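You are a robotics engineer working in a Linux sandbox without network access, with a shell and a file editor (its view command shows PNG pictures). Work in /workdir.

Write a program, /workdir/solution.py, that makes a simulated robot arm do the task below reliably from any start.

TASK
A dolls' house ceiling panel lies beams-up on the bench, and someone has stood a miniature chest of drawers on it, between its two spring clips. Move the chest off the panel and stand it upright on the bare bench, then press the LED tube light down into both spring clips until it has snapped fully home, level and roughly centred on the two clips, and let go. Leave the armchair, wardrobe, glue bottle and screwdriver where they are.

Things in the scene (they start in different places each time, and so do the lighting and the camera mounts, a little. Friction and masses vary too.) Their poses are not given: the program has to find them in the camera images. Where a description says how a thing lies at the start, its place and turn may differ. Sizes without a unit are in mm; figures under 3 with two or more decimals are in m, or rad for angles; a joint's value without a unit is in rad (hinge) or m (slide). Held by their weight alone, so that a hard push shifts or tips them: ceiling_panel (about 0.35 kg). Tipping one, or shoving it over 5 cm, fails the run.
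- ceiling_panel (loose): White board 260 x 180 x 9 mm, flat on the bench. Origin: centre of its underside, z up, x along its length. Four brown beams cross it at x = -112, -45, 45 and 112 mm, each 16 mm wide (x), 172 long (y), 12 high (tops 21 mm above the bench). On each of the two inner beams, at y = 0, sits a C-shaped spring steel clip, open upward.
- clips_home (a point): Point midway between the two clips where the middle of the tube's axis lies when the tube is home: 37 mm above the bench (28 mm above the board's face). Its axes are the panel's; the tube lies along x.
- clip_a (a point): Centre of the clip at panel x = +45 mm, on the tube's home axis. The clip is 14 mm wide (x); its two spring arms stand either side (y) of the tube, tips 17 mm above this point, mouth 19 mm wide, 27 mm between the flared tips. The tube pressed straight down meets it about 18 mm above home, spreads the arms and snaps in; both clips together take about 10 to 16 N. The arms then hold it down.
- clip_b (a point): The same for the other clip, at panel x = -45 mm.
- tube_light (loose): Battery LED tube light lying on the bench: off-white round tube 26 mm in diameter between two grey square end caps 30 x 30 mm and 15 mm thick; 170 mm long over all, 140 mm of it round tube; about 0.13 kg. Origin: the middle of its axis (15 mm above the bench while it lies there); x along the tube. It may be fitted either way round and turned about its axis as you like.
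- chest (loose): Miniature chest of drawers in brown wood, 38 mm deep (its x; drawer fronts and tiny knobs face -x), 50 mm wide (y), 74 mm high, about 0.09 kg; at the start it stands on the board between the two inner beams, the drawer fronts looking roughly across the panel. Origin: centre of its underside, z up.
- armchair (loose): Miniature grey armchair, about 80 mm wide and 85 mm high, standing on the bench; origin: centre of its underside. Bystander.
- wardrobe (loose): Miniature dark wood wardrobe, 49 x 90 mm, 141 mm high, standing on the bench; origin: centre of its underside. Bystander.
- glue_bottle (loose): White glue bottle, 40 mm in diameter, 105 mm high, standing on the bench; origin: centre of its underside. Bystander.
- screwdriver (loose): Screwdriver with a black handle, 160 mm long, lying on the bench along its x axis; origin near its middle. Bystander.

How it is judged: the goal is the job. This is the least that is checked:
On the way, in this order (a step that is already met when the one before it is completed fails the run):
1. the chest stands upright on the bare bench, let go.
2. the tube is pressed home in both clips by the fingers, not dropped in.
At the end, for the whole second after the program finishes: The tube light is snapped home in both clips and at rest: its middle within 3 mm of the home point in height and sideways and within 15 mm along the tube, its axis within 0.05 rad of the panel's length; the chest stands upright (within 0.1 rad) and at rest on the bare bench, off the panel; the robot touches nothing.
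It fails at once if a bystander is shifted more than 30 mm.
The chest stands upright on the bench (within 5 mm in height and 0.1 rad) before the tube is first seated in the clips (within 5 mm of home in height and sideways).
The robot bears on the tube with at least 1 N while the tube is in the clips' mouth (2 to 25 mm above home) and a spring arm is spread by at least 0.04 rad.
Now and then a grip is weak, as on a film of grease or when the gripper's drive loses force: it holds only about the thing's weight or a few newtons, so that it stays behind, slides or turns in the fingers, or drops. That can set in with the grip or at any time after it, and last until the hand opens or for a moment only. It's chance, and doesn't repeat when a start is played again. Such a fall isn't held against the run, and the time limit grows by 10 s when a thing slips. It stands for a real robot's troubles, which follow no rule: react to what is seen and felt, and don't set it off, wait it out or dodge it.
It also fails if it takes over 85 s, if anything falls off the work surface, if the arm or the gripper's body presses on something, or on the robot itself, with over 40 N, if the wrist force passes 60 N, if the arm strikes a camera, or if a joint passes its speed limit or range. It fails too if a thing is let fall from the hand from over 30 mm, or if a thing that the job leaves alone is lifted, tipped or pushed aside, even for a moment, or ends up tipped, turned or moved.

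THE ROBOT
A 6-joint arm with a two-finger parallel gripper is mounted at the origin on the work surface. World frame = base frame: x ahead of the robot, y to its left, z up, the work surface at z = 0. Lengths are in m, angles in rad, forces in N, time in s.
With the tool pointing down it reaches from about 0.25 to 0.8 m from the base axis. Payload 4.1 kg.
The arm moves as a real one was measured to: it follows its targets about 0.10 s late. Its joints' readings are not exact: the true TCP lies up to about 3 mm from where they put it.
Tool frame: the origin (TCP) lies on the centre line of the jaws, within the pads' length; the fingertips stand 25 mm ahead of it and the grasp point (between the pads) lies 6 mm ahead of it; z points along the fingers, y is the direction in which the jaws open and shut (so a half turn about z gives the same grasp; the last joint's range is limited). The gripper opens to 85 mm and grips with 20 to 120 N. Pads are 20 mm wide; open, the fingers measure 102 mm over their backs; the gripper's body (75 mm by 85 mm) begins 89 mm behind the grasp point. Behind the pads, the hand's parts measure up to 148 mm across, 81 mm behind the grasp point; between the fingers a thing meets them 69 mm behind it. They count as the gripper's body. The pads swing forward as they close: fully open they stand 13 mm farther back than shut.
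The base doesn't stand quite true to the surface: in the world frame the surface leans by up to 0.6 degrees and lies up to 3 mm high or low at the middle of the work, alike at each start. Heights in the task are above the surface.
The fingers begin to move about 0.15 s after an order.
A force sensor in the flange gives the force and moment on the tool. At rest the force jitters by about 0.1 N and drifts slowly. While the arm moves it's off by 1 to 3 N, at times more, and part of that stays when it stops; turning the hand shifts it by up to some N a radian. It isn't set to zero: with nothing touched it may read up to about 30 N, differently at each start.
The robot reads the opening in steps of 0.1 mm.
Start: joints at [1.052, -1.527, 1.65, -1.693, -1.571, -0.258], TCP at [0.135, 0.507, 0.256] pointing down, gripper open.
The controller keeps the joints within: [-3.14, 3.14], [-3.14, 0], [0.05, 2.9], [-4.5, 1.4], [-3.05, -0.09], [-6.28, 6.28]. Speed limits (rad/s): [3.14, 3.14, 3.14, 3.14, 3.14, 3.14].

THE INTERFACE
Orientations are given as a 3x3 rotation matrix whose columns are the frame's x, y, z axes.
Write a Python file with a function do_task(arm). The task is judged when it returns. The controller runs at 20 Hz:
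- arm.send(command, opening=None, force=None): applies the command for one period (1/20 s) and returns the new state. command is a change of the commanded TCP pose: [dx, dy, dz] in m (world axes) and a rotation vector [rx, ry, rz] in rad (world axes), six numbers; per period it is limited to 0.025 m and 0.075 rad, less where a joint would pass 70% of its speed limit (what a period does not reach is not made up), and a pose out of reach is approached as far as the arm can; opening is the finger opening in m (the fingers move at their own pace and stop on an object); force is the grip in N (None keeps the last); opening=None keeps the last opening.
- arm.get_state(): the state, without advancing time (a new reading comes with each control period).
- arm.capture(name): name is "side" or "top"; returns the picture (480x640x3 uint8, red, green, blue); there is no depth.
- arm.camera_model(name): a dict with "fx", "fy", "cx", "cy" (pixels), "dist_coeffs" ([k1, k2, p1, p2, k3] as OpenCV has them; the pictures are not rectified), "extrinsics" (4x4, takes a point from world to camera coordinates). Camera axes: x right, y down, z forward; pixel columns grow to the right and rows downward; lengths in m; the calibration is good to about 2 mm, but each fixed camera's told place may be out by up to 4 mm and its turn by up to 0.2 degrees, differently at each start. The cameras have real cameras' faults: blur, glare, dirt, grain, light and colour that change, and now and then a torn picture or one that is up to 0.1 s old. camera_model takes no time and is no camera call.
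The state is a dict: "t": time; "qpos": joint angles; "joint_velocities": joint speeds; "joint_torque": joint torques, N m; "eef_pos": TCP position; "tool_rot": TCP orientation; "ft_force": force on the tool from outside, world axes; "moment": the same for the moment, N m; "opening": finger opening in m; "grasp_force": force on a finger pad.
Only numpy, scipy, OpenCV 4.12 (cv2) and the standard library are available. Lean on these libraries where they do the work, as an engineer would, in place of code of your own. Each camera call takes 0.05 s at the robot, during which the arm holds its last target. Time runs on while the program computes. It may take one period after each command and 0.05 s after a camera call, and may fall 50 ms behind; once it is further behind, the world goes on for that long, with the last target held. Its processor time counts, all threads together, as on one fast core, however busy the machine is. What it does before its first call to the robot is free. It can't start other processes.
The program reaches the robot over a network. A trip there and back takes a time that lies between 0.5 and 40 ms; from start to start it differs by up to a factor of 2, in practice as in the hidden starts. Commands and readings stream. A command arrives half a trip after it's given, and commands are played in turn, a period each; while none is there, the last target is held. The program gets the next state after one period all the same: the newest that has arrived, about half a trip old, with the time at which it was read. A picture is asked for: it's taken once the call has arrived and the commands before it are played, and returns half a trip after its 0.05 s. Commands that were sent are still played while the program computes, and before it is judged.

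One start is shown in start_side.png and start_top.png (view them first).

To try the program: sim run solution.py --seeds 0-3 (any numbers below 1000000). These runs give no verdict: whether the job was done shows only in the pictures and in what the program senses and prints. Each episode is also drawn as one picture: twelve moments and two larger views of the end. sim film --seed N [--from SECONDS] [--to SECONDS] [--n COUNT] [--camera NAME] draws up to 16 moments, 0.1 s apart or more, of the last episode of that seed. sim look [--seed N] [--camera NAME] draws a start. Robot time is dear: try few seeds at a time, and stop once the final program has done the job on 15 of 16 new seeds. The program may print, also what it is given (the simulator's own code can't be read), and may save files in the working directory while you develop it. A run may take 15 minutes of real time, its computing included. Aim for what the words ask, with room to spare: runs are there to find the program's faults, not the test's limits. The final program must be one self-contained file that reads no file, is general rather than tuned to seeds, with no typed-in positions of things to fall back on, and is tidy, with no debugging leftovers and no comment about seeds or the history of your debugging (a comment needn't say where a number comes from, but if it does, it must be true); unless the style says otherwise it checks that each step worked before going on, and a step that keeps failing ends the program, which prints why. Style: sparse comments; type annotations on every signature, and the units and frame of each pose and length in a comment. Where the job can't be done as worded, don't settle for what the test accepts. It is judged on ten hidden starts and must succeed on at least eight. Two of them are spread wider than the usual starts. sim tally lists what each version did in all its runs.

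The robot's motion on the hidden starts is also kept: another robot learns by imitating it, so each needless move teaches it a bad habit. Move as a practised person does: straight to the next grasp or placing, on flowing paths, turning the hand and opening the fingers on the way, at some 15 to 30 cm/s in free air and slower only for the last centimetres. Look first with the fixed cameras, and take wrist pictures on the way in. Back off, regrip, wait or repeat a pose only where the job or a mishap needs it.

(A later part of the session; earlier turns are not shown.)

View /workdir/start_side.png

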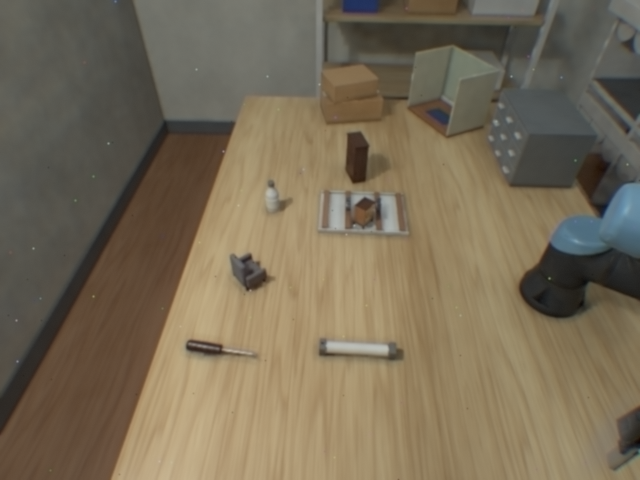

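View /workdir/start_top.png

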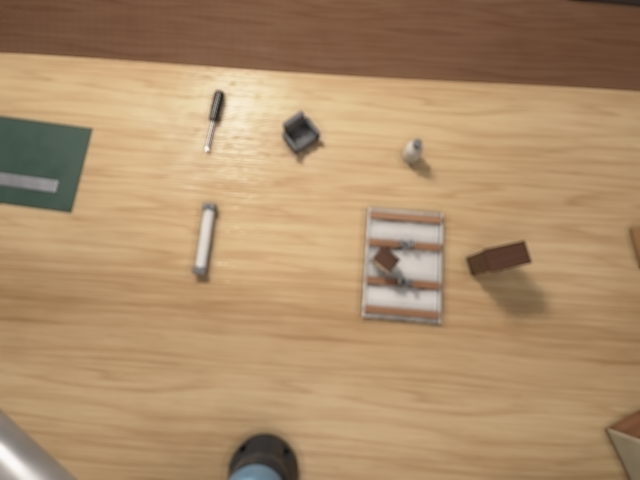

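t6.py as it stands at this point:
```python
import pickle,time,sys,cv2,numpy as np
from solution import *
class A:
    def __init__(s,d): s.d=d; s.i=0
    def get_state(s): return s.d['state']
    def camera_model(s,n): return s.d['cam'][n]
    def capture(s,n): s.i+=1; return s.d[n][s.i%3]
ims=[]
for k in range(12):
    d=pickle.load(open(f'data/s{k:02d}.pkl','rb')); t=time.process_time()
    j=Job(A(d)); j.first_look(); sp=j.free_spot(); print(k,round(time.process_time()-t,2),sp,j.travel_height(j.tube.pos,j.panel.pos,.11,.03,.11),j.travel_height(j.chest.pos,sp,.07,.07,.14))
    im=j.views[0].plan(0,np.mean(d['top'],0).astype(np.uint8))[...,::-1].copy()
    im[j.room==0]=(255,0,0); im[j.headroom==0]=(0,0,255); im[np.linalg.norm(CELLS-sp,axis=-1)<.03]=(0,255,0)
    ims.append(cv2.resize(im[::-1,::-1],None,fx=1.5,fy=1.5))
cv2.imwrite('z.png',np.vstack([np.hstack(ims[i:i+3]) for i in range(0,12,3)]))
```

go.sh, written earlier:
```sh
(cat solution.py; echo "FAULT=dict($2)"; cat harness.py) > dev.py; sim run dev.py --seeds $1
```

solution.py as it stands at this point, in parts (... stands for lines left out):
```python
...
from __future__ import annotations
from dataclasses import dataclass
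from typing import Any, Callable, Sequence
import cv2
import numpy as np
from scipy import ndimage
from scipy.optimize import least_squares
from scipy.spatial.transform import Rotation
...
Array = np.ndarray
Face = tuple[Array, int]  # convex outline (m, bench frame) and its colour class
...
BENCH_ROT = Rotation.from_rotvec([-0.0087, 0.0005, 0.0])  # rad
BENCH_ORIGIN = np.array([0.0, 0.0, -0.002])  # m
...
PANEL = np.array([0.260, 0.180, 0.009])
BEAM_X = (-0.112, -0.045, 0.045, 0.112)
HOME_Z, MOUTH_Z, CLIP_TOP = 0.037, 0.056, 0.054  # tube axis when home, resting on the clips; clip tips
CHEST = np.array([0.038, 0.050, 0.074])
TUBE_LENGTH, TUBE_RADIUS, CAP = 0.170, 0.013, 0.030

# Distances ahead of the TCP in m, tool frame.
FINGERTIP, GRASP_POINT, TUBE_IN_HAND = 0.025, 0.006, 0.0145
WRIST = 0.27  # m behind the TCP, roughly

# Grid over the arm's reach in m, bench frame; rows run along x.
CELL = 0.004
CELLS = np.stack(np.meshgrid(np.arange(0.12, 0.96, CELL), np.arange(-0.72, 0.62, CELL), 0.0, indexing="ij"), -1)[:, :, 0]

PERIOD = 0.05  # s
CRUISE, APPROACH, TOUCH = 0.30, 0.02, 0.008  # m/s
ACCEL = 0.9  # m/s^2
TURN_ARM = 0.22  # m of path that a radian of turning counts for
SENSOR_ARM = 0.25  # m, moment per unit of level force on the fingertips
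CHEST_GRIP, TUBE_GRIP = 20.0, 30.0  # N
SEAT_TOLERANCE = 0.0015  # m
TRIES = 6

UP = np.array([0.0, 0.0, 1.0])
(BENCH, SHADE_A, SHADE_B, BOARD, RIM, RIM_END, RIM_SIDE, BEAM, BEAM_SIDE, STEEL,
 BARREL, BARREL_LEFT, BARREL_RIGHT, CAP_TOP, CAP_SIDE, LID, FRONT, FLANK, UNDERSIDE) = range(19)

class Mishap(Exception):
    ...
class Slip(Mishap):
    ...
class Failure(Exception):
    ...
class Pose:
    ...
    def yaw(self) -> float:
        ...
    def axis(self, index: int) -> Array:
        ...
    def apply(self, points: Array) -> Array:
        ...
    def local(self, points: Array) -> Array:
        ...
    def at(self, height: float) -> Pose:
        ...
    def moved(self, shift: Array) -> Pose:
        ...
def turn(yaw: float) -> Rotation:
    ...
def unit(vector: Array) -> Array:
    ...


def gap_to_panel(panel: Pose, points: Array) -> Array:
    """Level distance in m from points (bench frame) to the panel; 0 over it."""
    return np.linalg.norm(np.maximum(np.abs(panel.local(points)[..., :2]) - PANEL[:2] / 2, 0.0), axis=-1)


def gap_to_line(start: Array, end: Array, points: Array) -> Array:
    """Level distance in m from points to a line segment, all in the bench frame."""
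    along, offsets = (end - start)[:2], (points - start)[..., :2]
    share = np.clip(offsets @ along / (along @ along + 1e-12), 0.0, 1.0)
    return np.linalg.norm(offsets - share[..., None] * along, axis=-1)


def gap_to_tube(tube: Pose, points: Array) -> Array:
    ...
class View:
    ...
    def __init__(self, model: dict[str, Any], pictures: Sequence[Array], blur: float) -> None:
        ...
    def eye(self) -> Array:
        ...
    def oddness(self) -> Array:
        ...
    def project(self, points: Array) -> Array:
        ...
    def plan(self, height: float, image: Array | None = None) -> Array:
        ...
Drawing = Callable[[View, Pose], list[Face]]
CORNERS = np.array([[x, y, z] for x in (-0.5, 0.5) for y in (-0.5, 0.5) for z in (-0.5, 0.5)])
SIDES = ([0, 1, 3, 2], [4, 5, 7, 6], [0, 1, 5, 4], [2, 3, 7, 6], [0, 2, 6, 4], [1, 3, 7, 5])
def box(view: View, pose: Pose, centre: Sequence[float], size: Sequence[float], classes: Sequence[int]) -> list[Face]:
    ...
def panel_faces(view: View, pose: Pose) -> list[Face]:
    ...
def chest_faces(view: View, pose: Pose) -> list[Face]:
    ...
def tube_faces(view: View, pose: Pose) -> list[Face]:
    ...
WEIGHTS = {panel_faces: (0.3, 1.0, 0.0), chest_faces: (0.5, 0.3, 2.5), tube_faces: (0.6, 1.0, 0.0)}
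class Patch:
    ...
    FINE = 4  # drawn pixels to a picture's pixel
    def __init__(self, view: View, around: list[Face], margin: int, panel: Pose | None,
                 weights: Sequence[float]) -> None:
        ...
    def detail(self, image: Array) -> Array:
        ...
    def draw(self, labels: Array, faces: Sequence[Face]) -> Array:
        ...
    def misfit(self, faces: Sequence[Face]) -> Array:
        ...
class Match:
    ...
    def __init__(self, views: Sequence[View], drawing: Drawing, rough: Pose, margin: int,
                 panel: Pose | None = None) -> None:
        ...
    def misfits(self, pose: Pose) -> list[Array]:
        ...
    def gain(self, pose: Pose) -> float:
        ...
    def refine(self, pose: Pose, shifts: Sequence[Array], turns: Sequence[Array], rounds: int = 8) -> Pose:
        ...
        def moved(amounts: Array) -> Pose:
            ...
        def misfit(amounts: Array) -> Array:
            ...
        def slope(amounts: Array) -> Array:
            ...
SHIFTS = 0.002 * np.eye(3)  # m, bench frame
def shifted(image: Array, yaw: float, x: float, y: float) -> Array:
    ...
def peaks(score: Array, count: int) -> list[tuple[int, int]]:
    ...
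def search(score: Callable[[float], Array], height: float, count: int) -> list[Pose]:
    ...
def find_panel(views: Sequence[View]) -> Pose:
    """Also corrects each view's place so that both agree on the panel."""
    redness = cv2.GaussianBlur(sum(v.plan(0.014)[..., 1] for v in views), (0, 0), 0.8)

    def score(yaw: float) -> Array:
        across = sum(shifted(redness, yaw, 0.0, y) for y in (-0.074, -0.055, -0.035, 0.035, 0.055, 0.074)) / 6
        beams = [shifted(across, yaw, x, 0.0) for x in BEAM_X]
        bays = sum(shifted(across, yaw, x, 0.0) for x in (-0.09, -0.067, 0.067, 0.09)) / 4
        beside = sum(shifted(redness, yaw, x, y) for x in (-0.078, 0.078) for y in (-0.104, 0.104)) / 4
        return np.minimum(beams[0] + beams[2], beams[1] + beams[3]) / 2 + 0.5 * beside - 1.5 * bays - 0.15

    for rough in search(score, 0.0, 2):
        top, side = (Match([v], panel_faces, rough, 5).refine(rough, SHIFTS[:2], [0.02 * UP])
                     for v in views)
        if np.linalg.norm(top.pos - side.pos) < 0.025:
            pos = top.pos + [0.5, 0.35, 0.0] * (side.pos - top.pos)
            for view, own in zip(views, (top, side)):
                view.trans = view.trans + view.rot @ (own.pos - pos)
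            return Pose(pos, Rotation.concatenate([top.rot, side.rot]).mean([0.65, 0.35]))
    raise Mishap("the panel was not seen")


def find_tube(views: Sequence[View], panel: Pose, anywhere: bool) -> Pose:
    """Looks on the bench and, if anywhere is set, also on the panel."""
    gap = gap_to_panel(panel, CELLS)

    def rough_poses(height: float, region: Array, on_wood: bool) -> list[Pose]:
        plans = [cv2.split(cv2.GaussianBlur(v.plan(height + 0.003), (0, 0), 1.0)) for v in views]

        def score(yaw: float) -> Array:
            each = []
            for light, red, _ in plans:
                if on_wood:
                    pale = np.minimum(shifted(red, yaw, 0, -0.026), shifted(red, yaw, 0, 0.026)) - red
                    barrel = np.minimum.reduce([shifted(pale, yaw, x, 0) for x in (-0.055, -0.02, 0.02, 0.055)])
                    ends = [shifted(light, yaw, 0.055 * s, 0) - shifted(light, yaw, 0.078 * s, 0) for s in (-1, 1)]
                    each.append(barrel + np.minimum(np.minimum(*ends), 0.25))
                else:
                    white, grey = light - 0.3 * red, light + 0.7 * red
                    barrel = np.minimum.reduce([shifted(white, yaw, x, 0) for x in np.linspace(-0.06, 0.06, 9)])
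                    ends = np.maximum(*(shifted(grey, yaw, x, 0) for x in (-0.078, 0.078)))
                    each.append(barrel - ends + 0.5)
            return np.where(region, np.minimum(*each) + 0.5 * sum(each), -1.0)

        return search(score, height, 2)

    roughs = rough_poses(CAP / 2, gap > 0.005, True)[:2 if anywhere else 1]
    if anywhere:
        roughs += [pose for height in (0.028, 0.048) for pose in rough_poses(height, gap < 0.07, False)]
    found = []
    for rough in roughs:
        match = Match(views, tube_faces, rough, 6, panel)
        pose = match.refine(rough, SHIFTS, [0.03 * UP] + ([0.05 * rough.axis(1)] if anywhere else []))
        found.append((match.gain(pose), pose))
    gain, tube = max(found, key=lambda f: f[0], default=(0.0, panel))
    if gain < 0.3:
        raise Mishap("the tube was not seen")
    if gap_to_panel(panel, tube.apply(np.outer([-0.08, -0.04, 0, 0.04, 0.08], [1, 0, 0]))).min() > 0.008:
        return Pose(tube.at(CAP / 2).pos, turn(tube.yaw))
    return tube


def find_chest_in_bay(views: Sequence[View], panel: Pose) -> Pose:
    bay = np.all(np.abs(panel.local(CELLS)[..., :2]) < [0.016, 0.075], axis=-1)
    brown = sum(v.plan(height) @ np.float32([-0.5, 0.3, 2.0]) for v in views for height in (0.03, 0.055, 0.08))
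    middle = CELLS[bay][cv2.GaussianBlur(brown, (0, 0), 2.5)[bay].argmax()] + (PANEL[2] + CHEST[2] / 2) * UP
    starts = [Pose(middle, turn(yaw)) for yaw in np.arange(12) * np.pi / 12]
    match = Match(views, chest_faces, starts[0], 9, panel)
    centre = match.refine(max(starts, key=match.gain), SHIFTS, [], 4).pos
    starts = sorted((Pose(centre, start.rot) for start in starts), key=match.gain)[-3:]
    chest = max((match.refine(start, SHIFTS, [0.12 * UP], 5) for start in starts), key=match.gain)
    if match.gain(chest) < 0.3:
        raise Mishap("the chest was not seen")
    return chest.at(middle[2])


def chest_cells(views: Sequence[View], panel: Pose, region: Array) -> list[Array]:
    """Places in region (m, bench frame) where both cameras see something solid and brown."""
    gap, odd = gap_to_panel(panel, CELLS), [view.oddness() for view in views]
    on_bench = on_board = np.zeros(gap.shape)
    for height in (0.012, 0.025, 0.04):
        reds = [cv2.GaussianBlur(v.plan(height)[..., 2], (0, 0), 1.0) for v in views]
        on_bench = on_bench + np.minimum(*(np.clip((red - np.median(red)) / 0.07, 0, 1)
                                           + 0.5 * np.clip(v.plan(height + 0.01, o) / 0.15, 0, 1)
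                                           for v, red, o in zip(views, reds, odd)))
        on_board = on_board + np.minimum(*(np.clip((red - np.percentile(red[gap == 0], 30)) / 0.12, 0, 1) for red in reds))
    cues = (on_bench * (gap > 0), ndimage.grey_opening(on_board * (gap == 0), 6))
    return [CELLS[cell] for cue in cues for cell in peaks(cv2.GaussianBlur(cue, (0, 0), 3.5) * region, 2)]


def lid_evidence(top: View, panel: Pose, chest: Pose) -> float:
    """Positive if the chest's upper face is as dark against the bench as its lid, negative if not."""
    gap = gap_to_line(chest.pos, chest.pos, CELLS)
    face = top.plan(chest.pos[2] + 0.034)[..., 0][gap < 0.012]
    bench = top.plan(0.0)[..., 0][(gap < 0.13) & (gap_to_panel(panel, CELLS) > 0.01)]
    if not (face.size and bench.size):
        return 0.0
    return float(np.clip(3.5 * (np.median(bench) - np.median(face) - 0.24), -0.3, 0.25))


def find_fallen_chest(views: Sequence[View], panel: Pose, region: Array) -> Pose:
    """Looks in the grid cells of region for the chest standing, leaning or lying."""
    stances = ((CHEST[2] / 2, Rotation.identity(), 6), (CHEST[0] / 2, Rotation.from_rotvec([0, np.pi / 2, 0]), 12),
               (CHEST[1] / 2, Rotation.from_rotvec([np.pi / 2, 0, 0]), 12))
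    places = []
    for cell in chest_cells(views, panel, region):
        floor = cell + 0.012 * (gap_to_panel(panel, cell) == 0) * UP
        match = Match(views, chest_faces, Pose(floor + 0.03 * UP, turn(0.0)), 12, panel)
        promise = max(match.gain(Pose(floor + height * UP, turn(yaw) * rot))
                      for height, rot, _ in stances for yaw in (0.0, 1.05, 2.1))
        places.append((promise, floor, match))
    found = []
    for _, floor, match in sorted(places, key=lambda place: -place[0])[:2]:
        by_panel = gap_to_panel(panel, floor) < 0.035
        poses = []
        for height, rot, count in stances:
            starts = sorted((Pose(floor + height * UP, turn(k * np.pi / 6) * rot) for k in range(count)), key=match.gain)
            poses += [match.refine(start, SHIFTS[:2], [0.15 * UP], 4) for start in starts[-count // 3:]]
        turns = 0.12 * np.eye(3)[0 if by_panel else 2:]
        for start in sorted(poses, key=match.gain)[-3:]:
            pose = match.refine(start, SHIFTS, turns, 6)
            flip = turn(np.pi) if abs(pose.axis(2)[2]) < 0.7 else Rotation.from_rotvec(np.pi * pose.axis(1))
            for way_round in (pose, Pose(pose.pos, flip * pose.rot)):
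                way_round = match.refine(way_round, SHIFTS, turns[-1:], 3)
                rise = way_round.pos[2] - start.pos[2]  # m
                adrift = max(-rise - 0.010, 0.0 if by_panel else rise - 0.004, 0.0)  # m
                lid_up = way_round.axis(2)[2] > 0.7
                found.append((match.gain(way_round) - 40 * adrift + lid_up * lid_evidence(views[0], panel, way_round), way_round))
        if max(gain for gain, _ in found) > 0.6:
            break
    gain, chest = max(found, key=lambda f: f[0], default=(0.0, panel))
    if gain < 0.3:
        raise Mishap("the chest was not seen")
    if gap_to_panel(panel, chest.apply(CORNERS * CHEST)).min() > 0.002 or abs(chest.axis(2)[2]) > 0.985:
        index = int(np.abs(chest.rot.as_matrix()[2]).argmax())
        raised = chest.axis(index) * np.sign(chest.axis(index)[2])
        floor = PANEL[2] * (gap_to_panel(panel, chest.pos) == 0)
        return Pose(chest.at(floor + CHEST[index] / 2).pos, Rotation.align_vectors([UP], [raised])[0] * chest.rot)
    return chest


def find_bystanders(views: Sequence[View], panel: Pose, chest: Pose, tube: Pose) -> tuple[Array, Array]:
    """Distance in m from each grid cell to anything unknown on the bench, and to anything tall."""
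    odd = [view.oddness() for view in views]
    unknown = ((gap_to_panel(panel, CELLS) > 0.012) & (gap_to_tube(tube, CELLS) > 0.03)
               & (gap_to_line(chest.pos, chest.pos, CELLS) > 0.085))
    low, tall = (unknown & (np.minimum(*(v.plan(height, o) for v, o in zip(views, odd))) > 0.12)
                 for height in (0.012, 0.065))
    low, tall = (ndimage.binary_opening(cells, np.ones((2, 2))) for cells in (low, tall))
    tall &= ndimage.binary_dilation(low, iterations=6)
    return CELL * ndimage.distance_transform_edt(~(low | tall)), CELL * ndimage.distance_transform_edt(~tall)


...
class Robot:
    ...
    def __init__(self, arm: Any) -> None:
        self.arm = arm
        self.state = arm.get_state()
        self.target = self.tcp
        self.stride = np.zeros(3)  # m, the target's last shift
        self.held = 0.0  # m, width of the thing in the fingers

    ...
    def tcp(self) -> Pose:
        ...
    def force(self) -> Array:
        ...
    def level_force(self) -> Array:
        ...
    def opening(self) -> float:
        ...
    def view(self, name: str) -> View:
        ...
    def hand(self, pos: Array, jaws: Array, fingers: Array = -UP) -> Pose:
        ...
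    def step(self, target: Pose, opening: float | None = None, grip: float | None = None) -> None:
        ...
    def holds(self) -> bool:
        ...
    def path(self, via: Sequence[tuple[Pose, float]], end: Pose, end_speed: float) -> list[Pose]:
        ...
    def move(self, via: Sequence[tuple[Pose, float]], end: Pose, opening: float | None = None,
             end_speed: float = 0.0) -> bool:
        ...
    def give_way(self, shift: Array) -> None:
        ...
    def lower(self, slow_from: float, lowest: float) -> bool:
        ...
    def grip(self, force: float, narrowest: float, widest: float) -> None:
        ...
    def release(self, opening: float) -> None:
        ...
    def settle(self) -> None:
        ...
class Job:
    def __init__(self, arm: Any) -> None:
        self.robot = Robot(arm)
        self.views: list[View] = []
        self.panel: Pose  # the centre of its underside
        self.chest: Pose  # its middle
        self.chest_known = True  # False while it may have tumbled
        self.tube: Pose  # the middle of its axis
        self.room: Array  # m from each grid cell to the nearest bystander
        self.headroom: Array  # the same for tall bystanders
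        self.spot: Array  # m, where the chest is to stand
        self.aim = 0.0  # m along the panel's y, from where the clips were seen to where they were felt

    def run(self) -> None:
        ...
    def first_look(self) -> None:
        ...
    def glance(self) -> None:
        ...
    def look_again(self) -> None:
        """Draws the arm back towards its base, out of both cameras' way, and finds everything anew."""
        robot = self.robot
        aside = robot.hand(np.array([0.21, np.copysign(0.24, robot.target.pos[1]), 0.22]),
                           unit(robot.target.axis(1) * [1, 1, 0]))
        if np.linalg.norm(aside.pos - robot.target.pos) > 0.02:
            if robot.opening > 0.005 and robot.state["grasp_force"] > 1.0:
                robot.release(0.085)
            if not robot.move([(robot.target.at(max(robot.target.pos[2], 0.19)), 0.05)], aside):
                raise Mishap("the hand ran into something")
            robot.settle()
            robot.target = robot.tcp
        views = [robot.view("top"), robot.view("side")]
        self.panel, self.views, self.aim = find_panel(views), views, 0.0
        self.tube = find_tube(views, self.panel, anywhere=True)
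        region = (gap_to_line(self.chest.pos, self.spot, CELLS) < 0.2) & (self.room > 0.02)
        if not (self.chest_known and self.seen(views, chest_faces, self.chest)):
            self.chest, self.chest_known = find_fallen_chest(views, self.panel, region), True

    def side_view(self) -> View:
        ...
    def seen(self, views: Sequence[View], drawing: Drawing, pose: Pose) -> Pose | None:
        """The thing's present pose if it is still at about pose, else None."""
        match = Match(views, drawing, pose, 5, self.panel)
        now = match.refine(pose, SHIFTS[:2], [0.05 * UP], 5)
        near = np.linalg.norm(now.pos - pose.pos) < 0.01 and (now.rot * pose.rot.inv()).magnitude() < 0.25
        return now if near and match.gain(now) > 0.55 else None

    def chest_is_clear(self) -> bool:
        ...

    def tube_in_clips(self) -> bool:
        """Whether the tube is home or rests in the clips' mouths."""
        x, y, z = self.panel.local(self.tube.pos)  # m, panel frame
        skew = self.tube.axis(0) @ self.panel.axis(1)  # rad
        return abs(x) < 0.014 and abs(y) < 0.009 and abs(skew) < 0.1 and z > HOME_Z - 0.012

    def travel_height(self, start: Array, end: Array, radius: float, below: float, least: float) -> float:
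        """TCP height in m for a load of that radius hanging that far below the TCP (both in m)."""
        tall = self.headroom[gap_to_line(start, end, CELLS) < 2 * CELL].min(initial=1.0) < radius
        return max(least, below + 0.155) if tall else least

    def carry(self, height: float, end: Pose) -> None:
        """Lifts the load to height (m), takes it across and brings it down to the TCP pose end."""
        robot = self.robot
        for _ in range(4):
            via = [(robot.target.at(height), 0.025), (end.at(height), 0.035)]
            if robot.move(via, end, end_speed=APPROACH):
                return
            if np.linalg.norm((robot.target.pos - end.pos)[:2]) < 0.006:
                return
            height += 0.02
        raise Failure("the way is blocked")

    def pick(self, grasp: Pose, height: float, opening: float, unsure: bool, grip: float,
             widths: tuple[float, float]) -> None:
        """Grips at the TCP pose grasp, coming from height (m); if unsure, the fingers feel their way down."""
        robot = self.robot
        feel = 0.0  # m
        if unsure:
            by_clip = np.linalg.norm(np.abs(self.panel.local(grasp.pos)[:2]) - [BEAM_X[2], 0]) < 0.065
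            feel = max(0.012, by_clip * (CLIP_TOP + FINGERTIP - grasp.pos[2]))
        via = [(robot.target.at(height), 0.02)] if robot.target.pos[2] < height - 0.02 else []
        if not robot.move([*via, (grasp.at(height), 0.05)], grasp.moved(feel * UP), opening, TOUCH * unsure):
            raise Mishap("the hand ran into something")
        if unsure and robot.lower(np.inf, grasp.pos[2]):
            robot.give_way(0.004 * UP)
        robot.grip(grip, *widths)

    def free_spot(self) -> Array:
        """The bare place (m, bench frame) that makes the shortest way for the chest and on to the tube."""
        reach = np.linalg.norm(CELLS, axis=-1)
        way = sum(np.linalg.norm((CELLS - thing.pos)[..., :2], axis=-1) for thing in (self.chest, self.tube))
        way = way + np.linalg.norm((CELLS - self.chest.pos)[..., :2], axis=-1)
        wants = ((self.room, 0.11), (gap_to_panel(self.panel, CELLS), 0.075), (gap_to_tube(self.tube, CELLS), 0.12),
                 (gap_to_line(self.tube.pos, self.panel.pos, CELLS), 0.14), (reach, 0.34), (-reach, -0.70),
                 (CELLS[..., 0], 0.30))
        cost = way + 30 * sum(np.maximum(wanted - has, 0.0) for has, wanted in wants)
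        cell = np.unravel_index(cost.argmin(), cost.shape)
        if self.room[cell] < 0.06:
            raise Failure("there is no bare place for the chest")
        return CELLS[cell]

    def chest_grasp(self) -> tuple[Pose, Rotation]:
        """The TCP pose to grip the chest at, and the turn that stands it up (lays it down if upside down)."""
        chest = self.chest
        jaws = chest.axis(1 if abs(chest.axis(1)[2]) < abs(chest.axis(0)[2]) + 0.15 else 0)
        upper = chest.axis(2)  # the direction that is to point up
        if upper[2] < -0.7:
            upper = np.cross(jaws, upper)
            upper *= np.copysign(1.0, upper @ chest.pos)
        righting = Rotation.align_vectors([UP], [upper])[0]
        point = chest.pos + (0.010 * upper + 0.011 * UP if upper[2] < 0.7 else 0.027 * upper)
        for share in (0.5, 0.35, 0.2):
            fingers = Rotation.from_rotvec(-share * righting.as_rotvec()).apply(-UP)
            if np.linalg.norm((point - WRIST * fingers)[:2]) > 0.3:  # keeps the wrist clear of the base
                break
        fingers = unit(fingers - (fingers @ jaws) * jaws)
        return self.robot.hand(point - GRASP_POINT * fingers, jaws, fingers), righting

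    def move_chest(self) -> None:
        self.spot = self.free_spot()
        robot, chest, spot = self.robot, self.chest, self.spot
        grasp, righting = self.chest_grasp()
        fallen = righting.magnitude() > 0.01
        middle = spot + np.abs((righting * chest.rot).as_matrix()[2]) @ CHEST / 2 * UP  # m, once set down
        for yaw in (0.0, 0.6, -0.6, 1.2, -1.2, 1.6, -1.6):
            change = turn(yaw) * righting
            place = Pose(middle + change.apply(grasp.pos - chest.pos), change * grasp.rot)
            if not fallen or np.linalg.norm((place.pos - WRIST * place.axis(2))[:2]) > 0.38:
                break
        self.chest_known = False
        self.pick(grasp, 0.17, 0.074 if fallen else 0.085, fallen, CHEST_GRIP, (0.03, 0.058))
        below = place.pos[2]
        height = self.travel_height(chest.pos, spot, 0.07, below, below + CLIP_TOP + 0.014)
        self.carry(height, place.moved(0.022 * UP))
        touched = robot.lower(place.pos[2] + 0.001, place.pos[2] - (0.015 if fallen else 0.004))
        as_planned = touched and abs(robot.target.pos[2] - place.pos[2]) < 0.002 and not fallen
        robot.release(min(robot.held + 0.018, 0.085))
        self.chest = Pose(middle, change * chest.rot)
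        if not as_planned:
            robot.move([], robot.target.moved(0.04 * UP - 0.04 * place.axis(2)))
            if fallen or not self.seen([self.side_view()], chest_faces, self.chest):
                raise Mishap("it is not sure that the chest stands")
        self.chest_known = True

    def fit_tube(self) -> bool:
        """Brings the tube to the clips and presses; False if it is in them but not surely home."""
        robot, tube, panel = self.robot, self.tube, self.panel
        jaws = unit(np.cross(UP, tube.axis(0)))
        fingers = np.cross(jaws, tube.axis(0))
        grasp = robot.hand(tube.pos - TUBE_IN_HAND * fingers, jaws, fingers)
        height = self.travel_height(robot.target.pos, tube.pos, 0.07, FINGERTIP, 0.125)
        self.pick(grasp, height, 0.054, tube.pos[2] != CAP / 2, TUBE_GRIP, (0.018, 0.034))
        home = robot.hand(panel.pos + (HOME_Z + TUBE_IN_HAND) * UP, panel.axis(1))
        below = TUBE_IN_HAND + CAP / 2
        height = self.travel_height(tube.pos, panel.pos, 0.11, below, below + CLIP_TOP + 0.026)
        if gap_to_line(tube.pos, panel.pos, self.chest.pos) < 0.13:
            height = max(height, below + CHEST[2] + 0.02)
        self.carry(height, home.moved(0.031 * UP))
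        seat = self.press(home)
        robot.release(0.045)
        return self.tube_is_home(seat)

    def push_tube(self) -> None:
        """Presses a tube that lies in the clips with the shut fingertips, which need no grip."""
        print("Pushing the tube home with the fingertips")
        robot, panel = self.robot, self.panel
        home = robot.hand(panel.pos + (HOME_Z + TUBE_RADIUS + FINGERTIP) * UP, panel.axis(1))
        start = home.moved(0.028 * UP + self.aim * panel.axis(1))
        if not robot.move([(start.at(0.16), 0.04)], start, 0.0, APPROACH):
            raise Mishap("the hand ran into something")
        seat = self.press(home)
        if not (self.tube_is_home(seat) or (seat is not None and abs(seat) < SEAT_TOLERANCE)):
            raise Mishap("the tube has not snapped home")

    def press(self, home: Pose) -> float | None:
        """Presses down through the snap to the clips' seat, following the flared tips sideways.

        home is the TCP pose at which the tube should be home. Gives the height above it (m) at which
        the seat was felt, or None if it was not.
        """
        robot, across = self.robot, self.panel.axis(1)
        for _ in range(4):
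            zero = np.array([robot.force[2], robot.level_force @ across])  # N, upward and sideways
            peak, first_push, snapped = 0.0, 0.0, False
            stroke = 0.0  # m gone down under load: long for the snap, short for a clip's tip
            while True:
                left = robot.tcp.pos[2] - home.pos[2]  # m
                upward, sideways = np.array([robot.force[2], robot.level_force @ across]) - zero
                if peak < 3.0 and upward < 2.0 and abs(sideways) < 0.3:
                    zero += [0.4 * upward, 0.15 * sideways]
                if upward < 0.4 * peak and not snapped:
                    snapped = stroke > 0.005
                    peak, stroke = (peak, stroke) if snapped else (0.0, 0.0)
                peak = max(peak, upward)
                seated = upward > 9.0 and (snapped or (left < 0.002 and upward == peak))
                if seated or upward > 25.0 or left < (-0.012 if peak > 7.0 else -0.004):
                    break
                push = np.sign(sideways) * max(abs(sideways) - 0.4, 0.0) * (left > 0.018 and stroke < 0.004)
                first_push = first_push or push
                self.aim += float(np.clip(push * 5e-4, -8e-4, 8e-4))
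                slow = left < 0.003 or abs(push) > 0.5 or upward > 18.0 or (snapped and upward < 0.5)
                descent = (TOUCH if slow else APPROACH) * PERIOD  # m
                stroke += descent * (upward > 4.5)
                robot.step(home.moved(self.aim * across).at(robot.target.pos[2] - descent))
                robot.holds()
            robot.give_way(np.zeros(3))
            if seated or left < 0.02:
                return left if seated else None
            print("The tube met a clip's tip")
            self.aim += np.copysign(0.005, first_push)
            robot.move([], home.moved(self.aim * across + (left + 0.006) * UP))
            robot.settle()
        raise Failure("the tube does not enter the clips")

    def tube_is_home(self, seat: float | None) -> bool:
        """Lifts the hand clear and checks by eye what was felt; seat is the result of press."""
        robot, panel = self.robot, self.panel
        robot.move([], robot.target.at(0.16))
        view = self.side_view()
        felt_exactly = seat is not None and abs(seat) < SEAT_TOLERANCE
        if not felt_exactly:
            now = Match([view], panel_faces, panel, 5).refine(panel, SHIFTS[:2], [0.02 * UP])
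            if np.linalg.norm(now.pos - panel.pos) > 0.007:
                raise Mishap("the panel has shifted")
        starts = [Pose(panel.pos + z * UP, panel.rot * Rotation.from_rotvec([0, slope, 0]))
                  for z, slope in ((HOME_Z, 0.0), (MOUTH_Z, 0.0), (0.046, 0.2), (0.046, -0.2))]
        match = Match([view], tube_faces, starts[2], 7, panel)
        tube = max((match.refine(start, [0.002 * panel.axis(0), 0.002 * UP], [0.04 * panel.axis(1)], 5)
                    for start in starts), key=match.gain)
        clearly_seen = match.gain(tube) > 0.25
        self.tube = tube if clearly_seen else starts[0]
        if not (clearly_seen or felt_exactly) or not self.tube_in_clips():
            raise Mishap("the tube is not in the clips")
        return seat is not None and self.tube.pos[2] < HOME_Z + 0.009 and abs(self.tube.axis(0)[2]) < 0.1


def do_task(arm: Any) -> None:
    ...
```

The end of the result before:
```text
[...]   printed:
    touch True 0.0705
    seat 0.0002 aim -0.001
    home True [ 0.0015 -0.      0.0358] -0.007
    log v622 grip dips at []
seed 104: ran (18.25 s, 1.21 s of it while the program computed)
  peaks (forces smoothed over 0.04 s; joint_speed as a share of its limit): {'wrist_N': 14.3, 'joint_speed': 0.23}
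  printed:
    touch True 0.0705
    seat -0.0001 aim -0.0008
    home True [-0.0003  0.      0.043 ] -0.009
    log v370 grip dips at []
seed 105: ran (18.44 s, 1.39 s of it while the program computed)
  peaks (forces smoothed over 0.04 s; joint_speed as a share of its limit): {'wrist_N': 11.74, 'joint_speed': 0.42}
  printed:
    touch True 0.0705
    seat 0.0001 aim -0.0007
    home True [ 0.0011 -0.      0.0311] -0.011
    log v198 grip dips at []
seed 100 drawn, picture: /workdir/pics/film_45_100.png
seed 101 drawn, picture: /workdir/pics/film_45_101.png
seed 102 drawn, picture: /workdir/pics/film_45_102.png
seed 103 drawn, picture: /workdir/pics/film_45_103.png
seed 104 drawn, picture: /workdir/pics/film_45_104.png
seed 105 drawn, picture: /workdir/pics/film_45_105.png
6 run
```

```bash
cd /workdir; python3 - <<'E'
import re
s=open('solution.py').read()
def rep(a,b,n=1):
    global s
    assert s.count(a)==n,(a,s.count(a))
    s=s.replace(a,b)
def between(a,b,new):
    global s
    i=s.index(a); j=s.index(b,i); s=s[:i]+new+s[j:]
rep('''CELLS = np.stack(np.meshgrid(np.arange(0.12, 0.96, CELL), np.arange(-0.72, 0.62, CELL), 0.0, indexing="ij"), -1)[:, :, 0]''',
'''CELLS = np.stack(np.meshgrid(np.arange(0.12, 0.96, CELL), np.arange(-0.72, 0.62, CELL), 0.0, indexing="ij"), -1)
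CELLS = CELLS[:, :, 0]''')
between("def find_tube(","def find_chest_in_bay",'''def rough_tubes(views: Sequence[View], height: float, region: Array, on_wood: bool) -> list[Pose]:
    """Poses in region, at height (m, bench frame), that show a pale bar between two darker ends."""
    plans = [cv2.split(cv2.GaussianBlur(v.plan(height + 0.003), (0, 0), 1.0)) for v in views]

    def score(yaw: float) -> Array:
        each = []
        for light, red, _ in plans:
            if on_wood:
                pale = np.minimum(shifted(red, yaw, 0, -0.026), shifted(red, yaw, 0, 0.026)) - red
                barrel = np.minimum.reduce([shifted(pale, yaw, x, 0) for x in (-0.055, -0.02, 0.02, 0.055)])
                ends = [shifted(light, yaw, 0.055 * s, 0) - shifted(light, yaw, 0.078 * s, 0) for s in (-1, 1)]
                each.append(barrel + np.minimum(np.minimum(*ends), 0.25))
            else:
                white, grey = light - 0.3 * red, light + 0.7 * red
                barrel = np.minimum.reduce([shifted(white, yaw, x, 0) for x in np.linspace(-0.06, 0.06, 9)])
                ends = np.maximum(*(shifted(grey, yaw, x, 0) for x in (-0.078, 0.078)))
                each.append(barrel - ends + 0.5)
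        return np.where(region, np.minimum(*each) + 0.5 * sum(each), -1.0)

    return search(score, height, 3 if on_wood else 2)


def find_tube(views: Sequence[View], panel: Pose, anywhere: bool) -> Pose:
    """The tube's pose (m, bench frame) on the bench or, if anywhere is set, also on the panel."""
    gap = gap_to_panel(panel, CELLS)
    levels = [(CAP / 2, gap > 0.005, True)]
    if anywhere:
        levels += [(0.028, gap < 0.07, False), (0.048, gap < 0.07, False)]
    best, tube = 0.3, None
    for rough in (pose for level in levels for pose in rough_tubes(views, *level)):
        match = Match(views, tube_faces, rough, 6, panel)
        pose = match.refine(rough, SHIFTS, [0.03 * UP] + ([0.05 * rough.axis(1)] if anywhere else []))
        if match.gain(pose) > best:
            best, tube = match.gain(pose), pose
        if best > 1.1:
            break
    if tube is None:
        raise Mishap("the tube was not seen")
    if gap_to_panel(panel, tube.apply(np.outer([-0.08, -0.04, 0, 0.04, 0.08], [1, 0, 0]))).min() > 0.008:
        return Pose(tube.at(CAP / 2).pos, turn(tube.yaw))
    return tube


''')
rep('''    """Also corrects each view's place so that both agree on the panel."""''','''    """The panel's pose (m, bench frame); also corrects each view's place so that both agree on it."""''')
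rep('''panel: Pose) -> Pose:
    bay =''','''panel: Pose) -> Pose:
    """The pose (m, bench frame) of the chest standing between the inner beams."""
    bay =''')
rep('''        on_board = on_board + np.minimum(*(np.clip((red - np.percentile(red[gap == 0], 30)) / 0.12, 0, 1) for red in reds))
''','''        on_board = on_board + np.minimum(*(np.clip((red - np.percentile(red[gap == 0], 30)) / 0.12, 0, 1)
                                           for red in reds))
''')
rep('''"""Looks in the grid cells of region for the chest standing, leaning or lying."""''','''"""The pose (m, bench frame) of the chest in region, whichever way up it is."""''')
rep('''            starts = sorted((Pose(floor + height * UP, turn(k * np.pi / 6) * rot) for k in range(count)), key=match.gain)
''','''            starts = [Pose(floor + height * UP, turn(k * np.pi / 6) * rot) for k in range(count)]
            starts.sort(key=match.gain)
''')
rep('''                lid_up = way_round.axis(2)[2] > 0.7
                found.append((match.gain(way_round) - 40 * adrift + lid_up * lid_evidence(views[0], panel, way_round), way_round))
''','''                lid = lid_evidence(views[0], panel, way_round) if way_round.axis(2)[2] > 0.7 else 0.0
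                found.append((match.gain(way_round) - 40 * adrift + lid, way_round))
''')
between("    def travel_height","    def carry(",'''    def tall_near(self, start: Array, end: Array, radius: float) -> bool:
        """Whether a tall bystander is within radius of the line from start to end (m, bench frame)."""
        return bool(self.headroom[gap_to_line(start, end, CELLS) < 2 * CELL].min(initial=1.0) < radius)

''')
rep("SEAT_TOLERANCE =","OVER_ALL = 0.155  # m above the bench, clear of every bystander\nSEAT_TOLERANCE =")
rep("feel = max(0.012,","feel = max(0.016,")
between("    def move_chest","    def push_tube",'''    def move_chest(self) -> None:
        self.spot = self.free_spot()
        robot, chest, spot = self.robot, self.chest, self.spot
        grasp, righting = self.chest_grasp()
        fallen = righting.magnitude() > 0.01
        middle = spot + np.abs((righting * chest.rot).as_matrix()[2]) @ CHEST / 2 * UP  # m, bench frame, once down
        for yaw in (0.0, 0.6, -0.6, 1.2, -1.2, 1.6, -1.6, 0.0):
            change = turn(yaw) * righting
            place = Pose(middle + change.apply(grasp.pos - chest.pos), change * grasp.rot)  # TCP, m, bench frame
            wrist = place.pos - WRIST * place.axis(2)  # m, bench frame
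            if not fallen or (np.linalg.norm(wrist[:2]) > 0.38 and not self.tall_near(spot, wrist, 0.1)):
                break
        self.chest_known = False
        self.pick(grasp, OVER_ALL + 0.015, 0.074 if fallen else 0.085, fallen, CHEST_GRIP, (0.03, 0.058))
        lift = OVER_ALL if self.tall_near(chest.pos, spot, 0.07) else CLIP_TOP + 0.014  # m, feet above the bench
        self.carry(place.pos[2] + lift, place.moved(0.022 * UP))
        touched = robot.lower(place.pos[2] + 0.001, place.pos[2] - (0.015 if fallen else 0.004))
        as_planned = touched and abs(robot.target.pos[2] - place.pos[2]) < 0.002 and not fallen
        robot.release(min(robot.held + 0.018, 0.085))
        self.chest = Pose(middle, change * chest.rot)
        if not as_planned:
            robot.move([], robot.target.moved(0.04 * UP - 0.04 * place.axis(2)))
            if fallen or not self.seen([self.side_view()], chest_faces, self.chest):
                raise Mishap("it is not sure that the chest stands")
        self.chest_known = True

    def fit_tube(self) -> bool:
        """Brings the tube to the clips and presses; False if it is in them but not surely home."""
        robot, tube, panel = self.robot, self.tube, self.panel
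        jaws = unit(np.cross(UP, tube.axis(0)))
        fingers = np.cross(jaws, tube.axis(0))
        grasp = robot.hand(tube.pos - TUBE_IN_HAND * fingers, jaws, fingers)  # TCP, m, bench frame
        tight = tube.pos[2] != CAP / 2 or gap_to_panel(panel, tube.pos + np.outer([-0.042, 0.042], jaws)).min() == 0
        tips = OVER_ALL if self.tall_near(robot.target.pos, tube.pos, 0.07) else 0.1  # m above the bench
        self.pick(grasp, tips + FINGERTIP, 0.048 if tight else 0.054, tight, TUBE_GRIP, (0.018, 0.034))
        home = robot.hand(panel.pos + (HOME_Z + TUBE_IN_HAND) * UP, panel.axis(1))  # TCP, m, bench frame
        lift = CLIP_TOP + 0.026  # m, the caps' undersides above the bench
        if self.tall_near(tube.pos, panel.pos, 0.11):
            lift = OVER_ALL
        elif gap_to_line(tube.pos, panel.pos, self.chest.pos) < 0.13:
            lift = CHEST[2] + 0.02
        self.carry(lift + CAP / 2 + TUBE_IN_HAND, home.moved(0.031 * UP))
        seat = self.press(home)
        robot.release(0.045)
        return self.tube_is_home(seat)

''')
rep("* UP, panel.axis(1))\n        start = home.moved(0.028 * UP + self.aim * panel.axis(1))","* UP, panel.axis(1))  # TCP, m, bench frame\n        start = home.moved(0.028 * UP + self.aim * panel.axis(1))")
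rep("return left if seated else None","return left if seated and (snapped or not robot.held) else None")
rep("""        return seat is not None and self.tube.pos[2] < HOME_Z + 0.009 and""","""        highest = HOME_Z + (0.014 if felt_exactly else 0.008)  # m, bench frame
        return seat is not None and self.tube.pos[2] < highest and""")
rep("z > HOME_Z - 0.012","z > HOME_Z - 0.014")
rep('''        self.panel: Pose  # the centre of its underside
        self.chest: Pose  # its middle
        self.chest_known = True  # False while it may have tumbled
        self.tube: Pose  # the middle of its axis
''','''        self.panel: Pose  # m, bench frame, the centre of its underside
        self.chest: Pose  # m, bench frame, its middle
        self.chest_known = True  # False while it may have tumbled
        self.tube: Pose  # m, bench frame, the middle of its axis
''')
rep("# m, where the chest is to stand","# m, bench frame, where the chest is to stand")
rep("        self.target = self.tcp\n        self.stride = np.zeros(3)  # m, the","        self.target = self.tcp  # m, bench frame, the commanded TCP pose\n        self.stride = np.zeros(3)  # m, bench frame, the")
rep('''        aside = robot.hand(np.array([0.21, np.copysign(0.24, robot.target.pos[1]), 0.22]),
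''','''        aside = robot.hand(np.array([0.21, np.copysign(0.24, robot.target.pos[1]), 0.22]),  # TCP, m, bench frame
''')
rep('''        way = sum(np.linalg.norm((CELLS - thing.pos)[..., :2], axis=-1) for thing in (self.chest, self.tube))
        way = way + np.linalg.norm((CELLS - self.chest.pos)[..., :2], axis=-1)
''','''        way = 2 * gap_to_point(self.chest.pos, CELLS) + gap_to_point(self.tube.pos, CELLS)  # m
''')
rep("gap_to_line(chest.pos, chest.pos, CELLS)","gap_to_point(chest.pos, CELLS)",2)
rep("def gap_to_line",'''def gap_to_point(point: Array, points: Array) -> Array:
    """Level distance in m from points to point, all in the bench frame."""
    return np.linalg.norm((points - point)[..., :2], axis=-1)


def gap_to_line''')
rep("else 0.027 * upper)\n","else 0.027 * upper)  # m, bench frame\n")
rep("        home is the TCP pose at which the tube should be home. Gives the height above it (m) at which\n        the seat was felt, or None if it was not.","        home is the TCP pose (m, bench frame) at which the tube should be home. Gives the height above\n        it (m) at which the seat was felt, or None if it was not.")
rep("brings it down to the TCP pose end.","brings it down to the TCP pose end (bench frame).")
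rep('''"""The thing's present pose if''','''"""The thing's present pose (m, bench frame) if''')
open('solution.py','w').write(s)
E
awk 'length>120{print FNR": "$0}' solution.py; sed -i 's/,j.travel_height.*$/)/' t6.py; OMP_NUM_THREADS=1 python3 t6.py; ./go.sh 0 "weak=[(2,1,0.005,12)],tag='m'"; ./go.sh 5 "weak=[(2,66,0.005,100)],tag='c'"; ./go.sh 3 "aim=-0.005,tag='b'"; ./go.sh 8 "weak=[(2,38,0.008,2)],tag='o'"
```

```text
0 1.86 [ 0.44  -0.044  0.   ]
1 1.76 [ 0.372 -0.084  0.   ]
2 1.39 [0.428 0.06  0.   ]
3 1.45 [ 0.412 -0.012  0.   ]
4 1.75 [ 0.404 -0.02   0.   ]
5 1.72 [ 0.588 -0.128  0.   ]
6 1.97 [0.42  0.104 0.   ]
7 1.76 [ 0.364 -0.14   0.   ]
8 2.25 [0.3   0.164 0.   ]
9 1.61 [ 0.428 -0.132  0.   ]
10 1.88 [ 0.336 -0.072  0.   ]
11 1.86 [ 0.56  -0.132  0.   ]
seed 0: ran (20.23 s, 1.4 s of it while the program computed)
  peaks (forces smoothed over 0.04 s; joint_speed as a share of its limit): {'wrist_N': 23.55, 'joint_speed': 0.25}
  printed:
    touch True 0.0706
    Mishap: it slipped out of the fingers
    seat 0.0035 aim -0.0006
    home True [ 0.0028 -0.      0.0358] 0.016
    log m462 grip dips at [10.2, 13.9]
seed 0 drawn, picture: /workdir/pics/film_46_0.png
1 run
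seed 5: ran (23.12 s, 0.91 s of it while the program computed)
  peaks (forces smoothed over 0.04 s; joint_speed as a share of its limit): {'wrist_N': 12.21, 'joint_speed': 0.4}
  printed:
    touch True 0.0702
    seat -0.0003 aim 0.0011
    home True [-0.0007 -0.      0.0377] 0.01
    log c333 grip dips at [14.5]
seed 5 drawn, picture: /workdir/pics/film_47_5.png
1 run
seed 3: ran (21.52 s, 1.18 s of it while the program computed)
  peaks (forces smoothed over 0.04 s; joint_speed as a share of its limit): {'wrist_N': 18.5, 'joint_speed': 0.24}
  printed:
    touch True 0.0705
    seat 0.0 aim 0.005
    home True [-0.0011 -0.      0.0377] -0.01
    Pushing the tube home with the fingertips
    seat -0.0007 aim 0.005
    home True [-0.0007  0.      0.0375] -0.014
    log b494 grip dips at []
seed 3 drawn, picture: /workdir/pics/film_48_3.png
1 run
seed 8: ran (24.12 s, 3.97 s of it while the program computed)
  peaks (forces smoothed over 0.04 s; joint_speed as a share of its limit): {'wrist_N': 19.99, 'joint_speed': 0.44}
  printed:
    touch True 0.0704
    Mishap: it slipped out of the fingers
    Pushing the tube home with the fingertips
    seat -0.0006 aim 0.0
    home True [ 0.0016 -0.      0.0436] -0.008
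    log o498 grip dips at [12.5]
seed 8 drawn, picture: /workdir/pics/film_49_8.png
1 run
```

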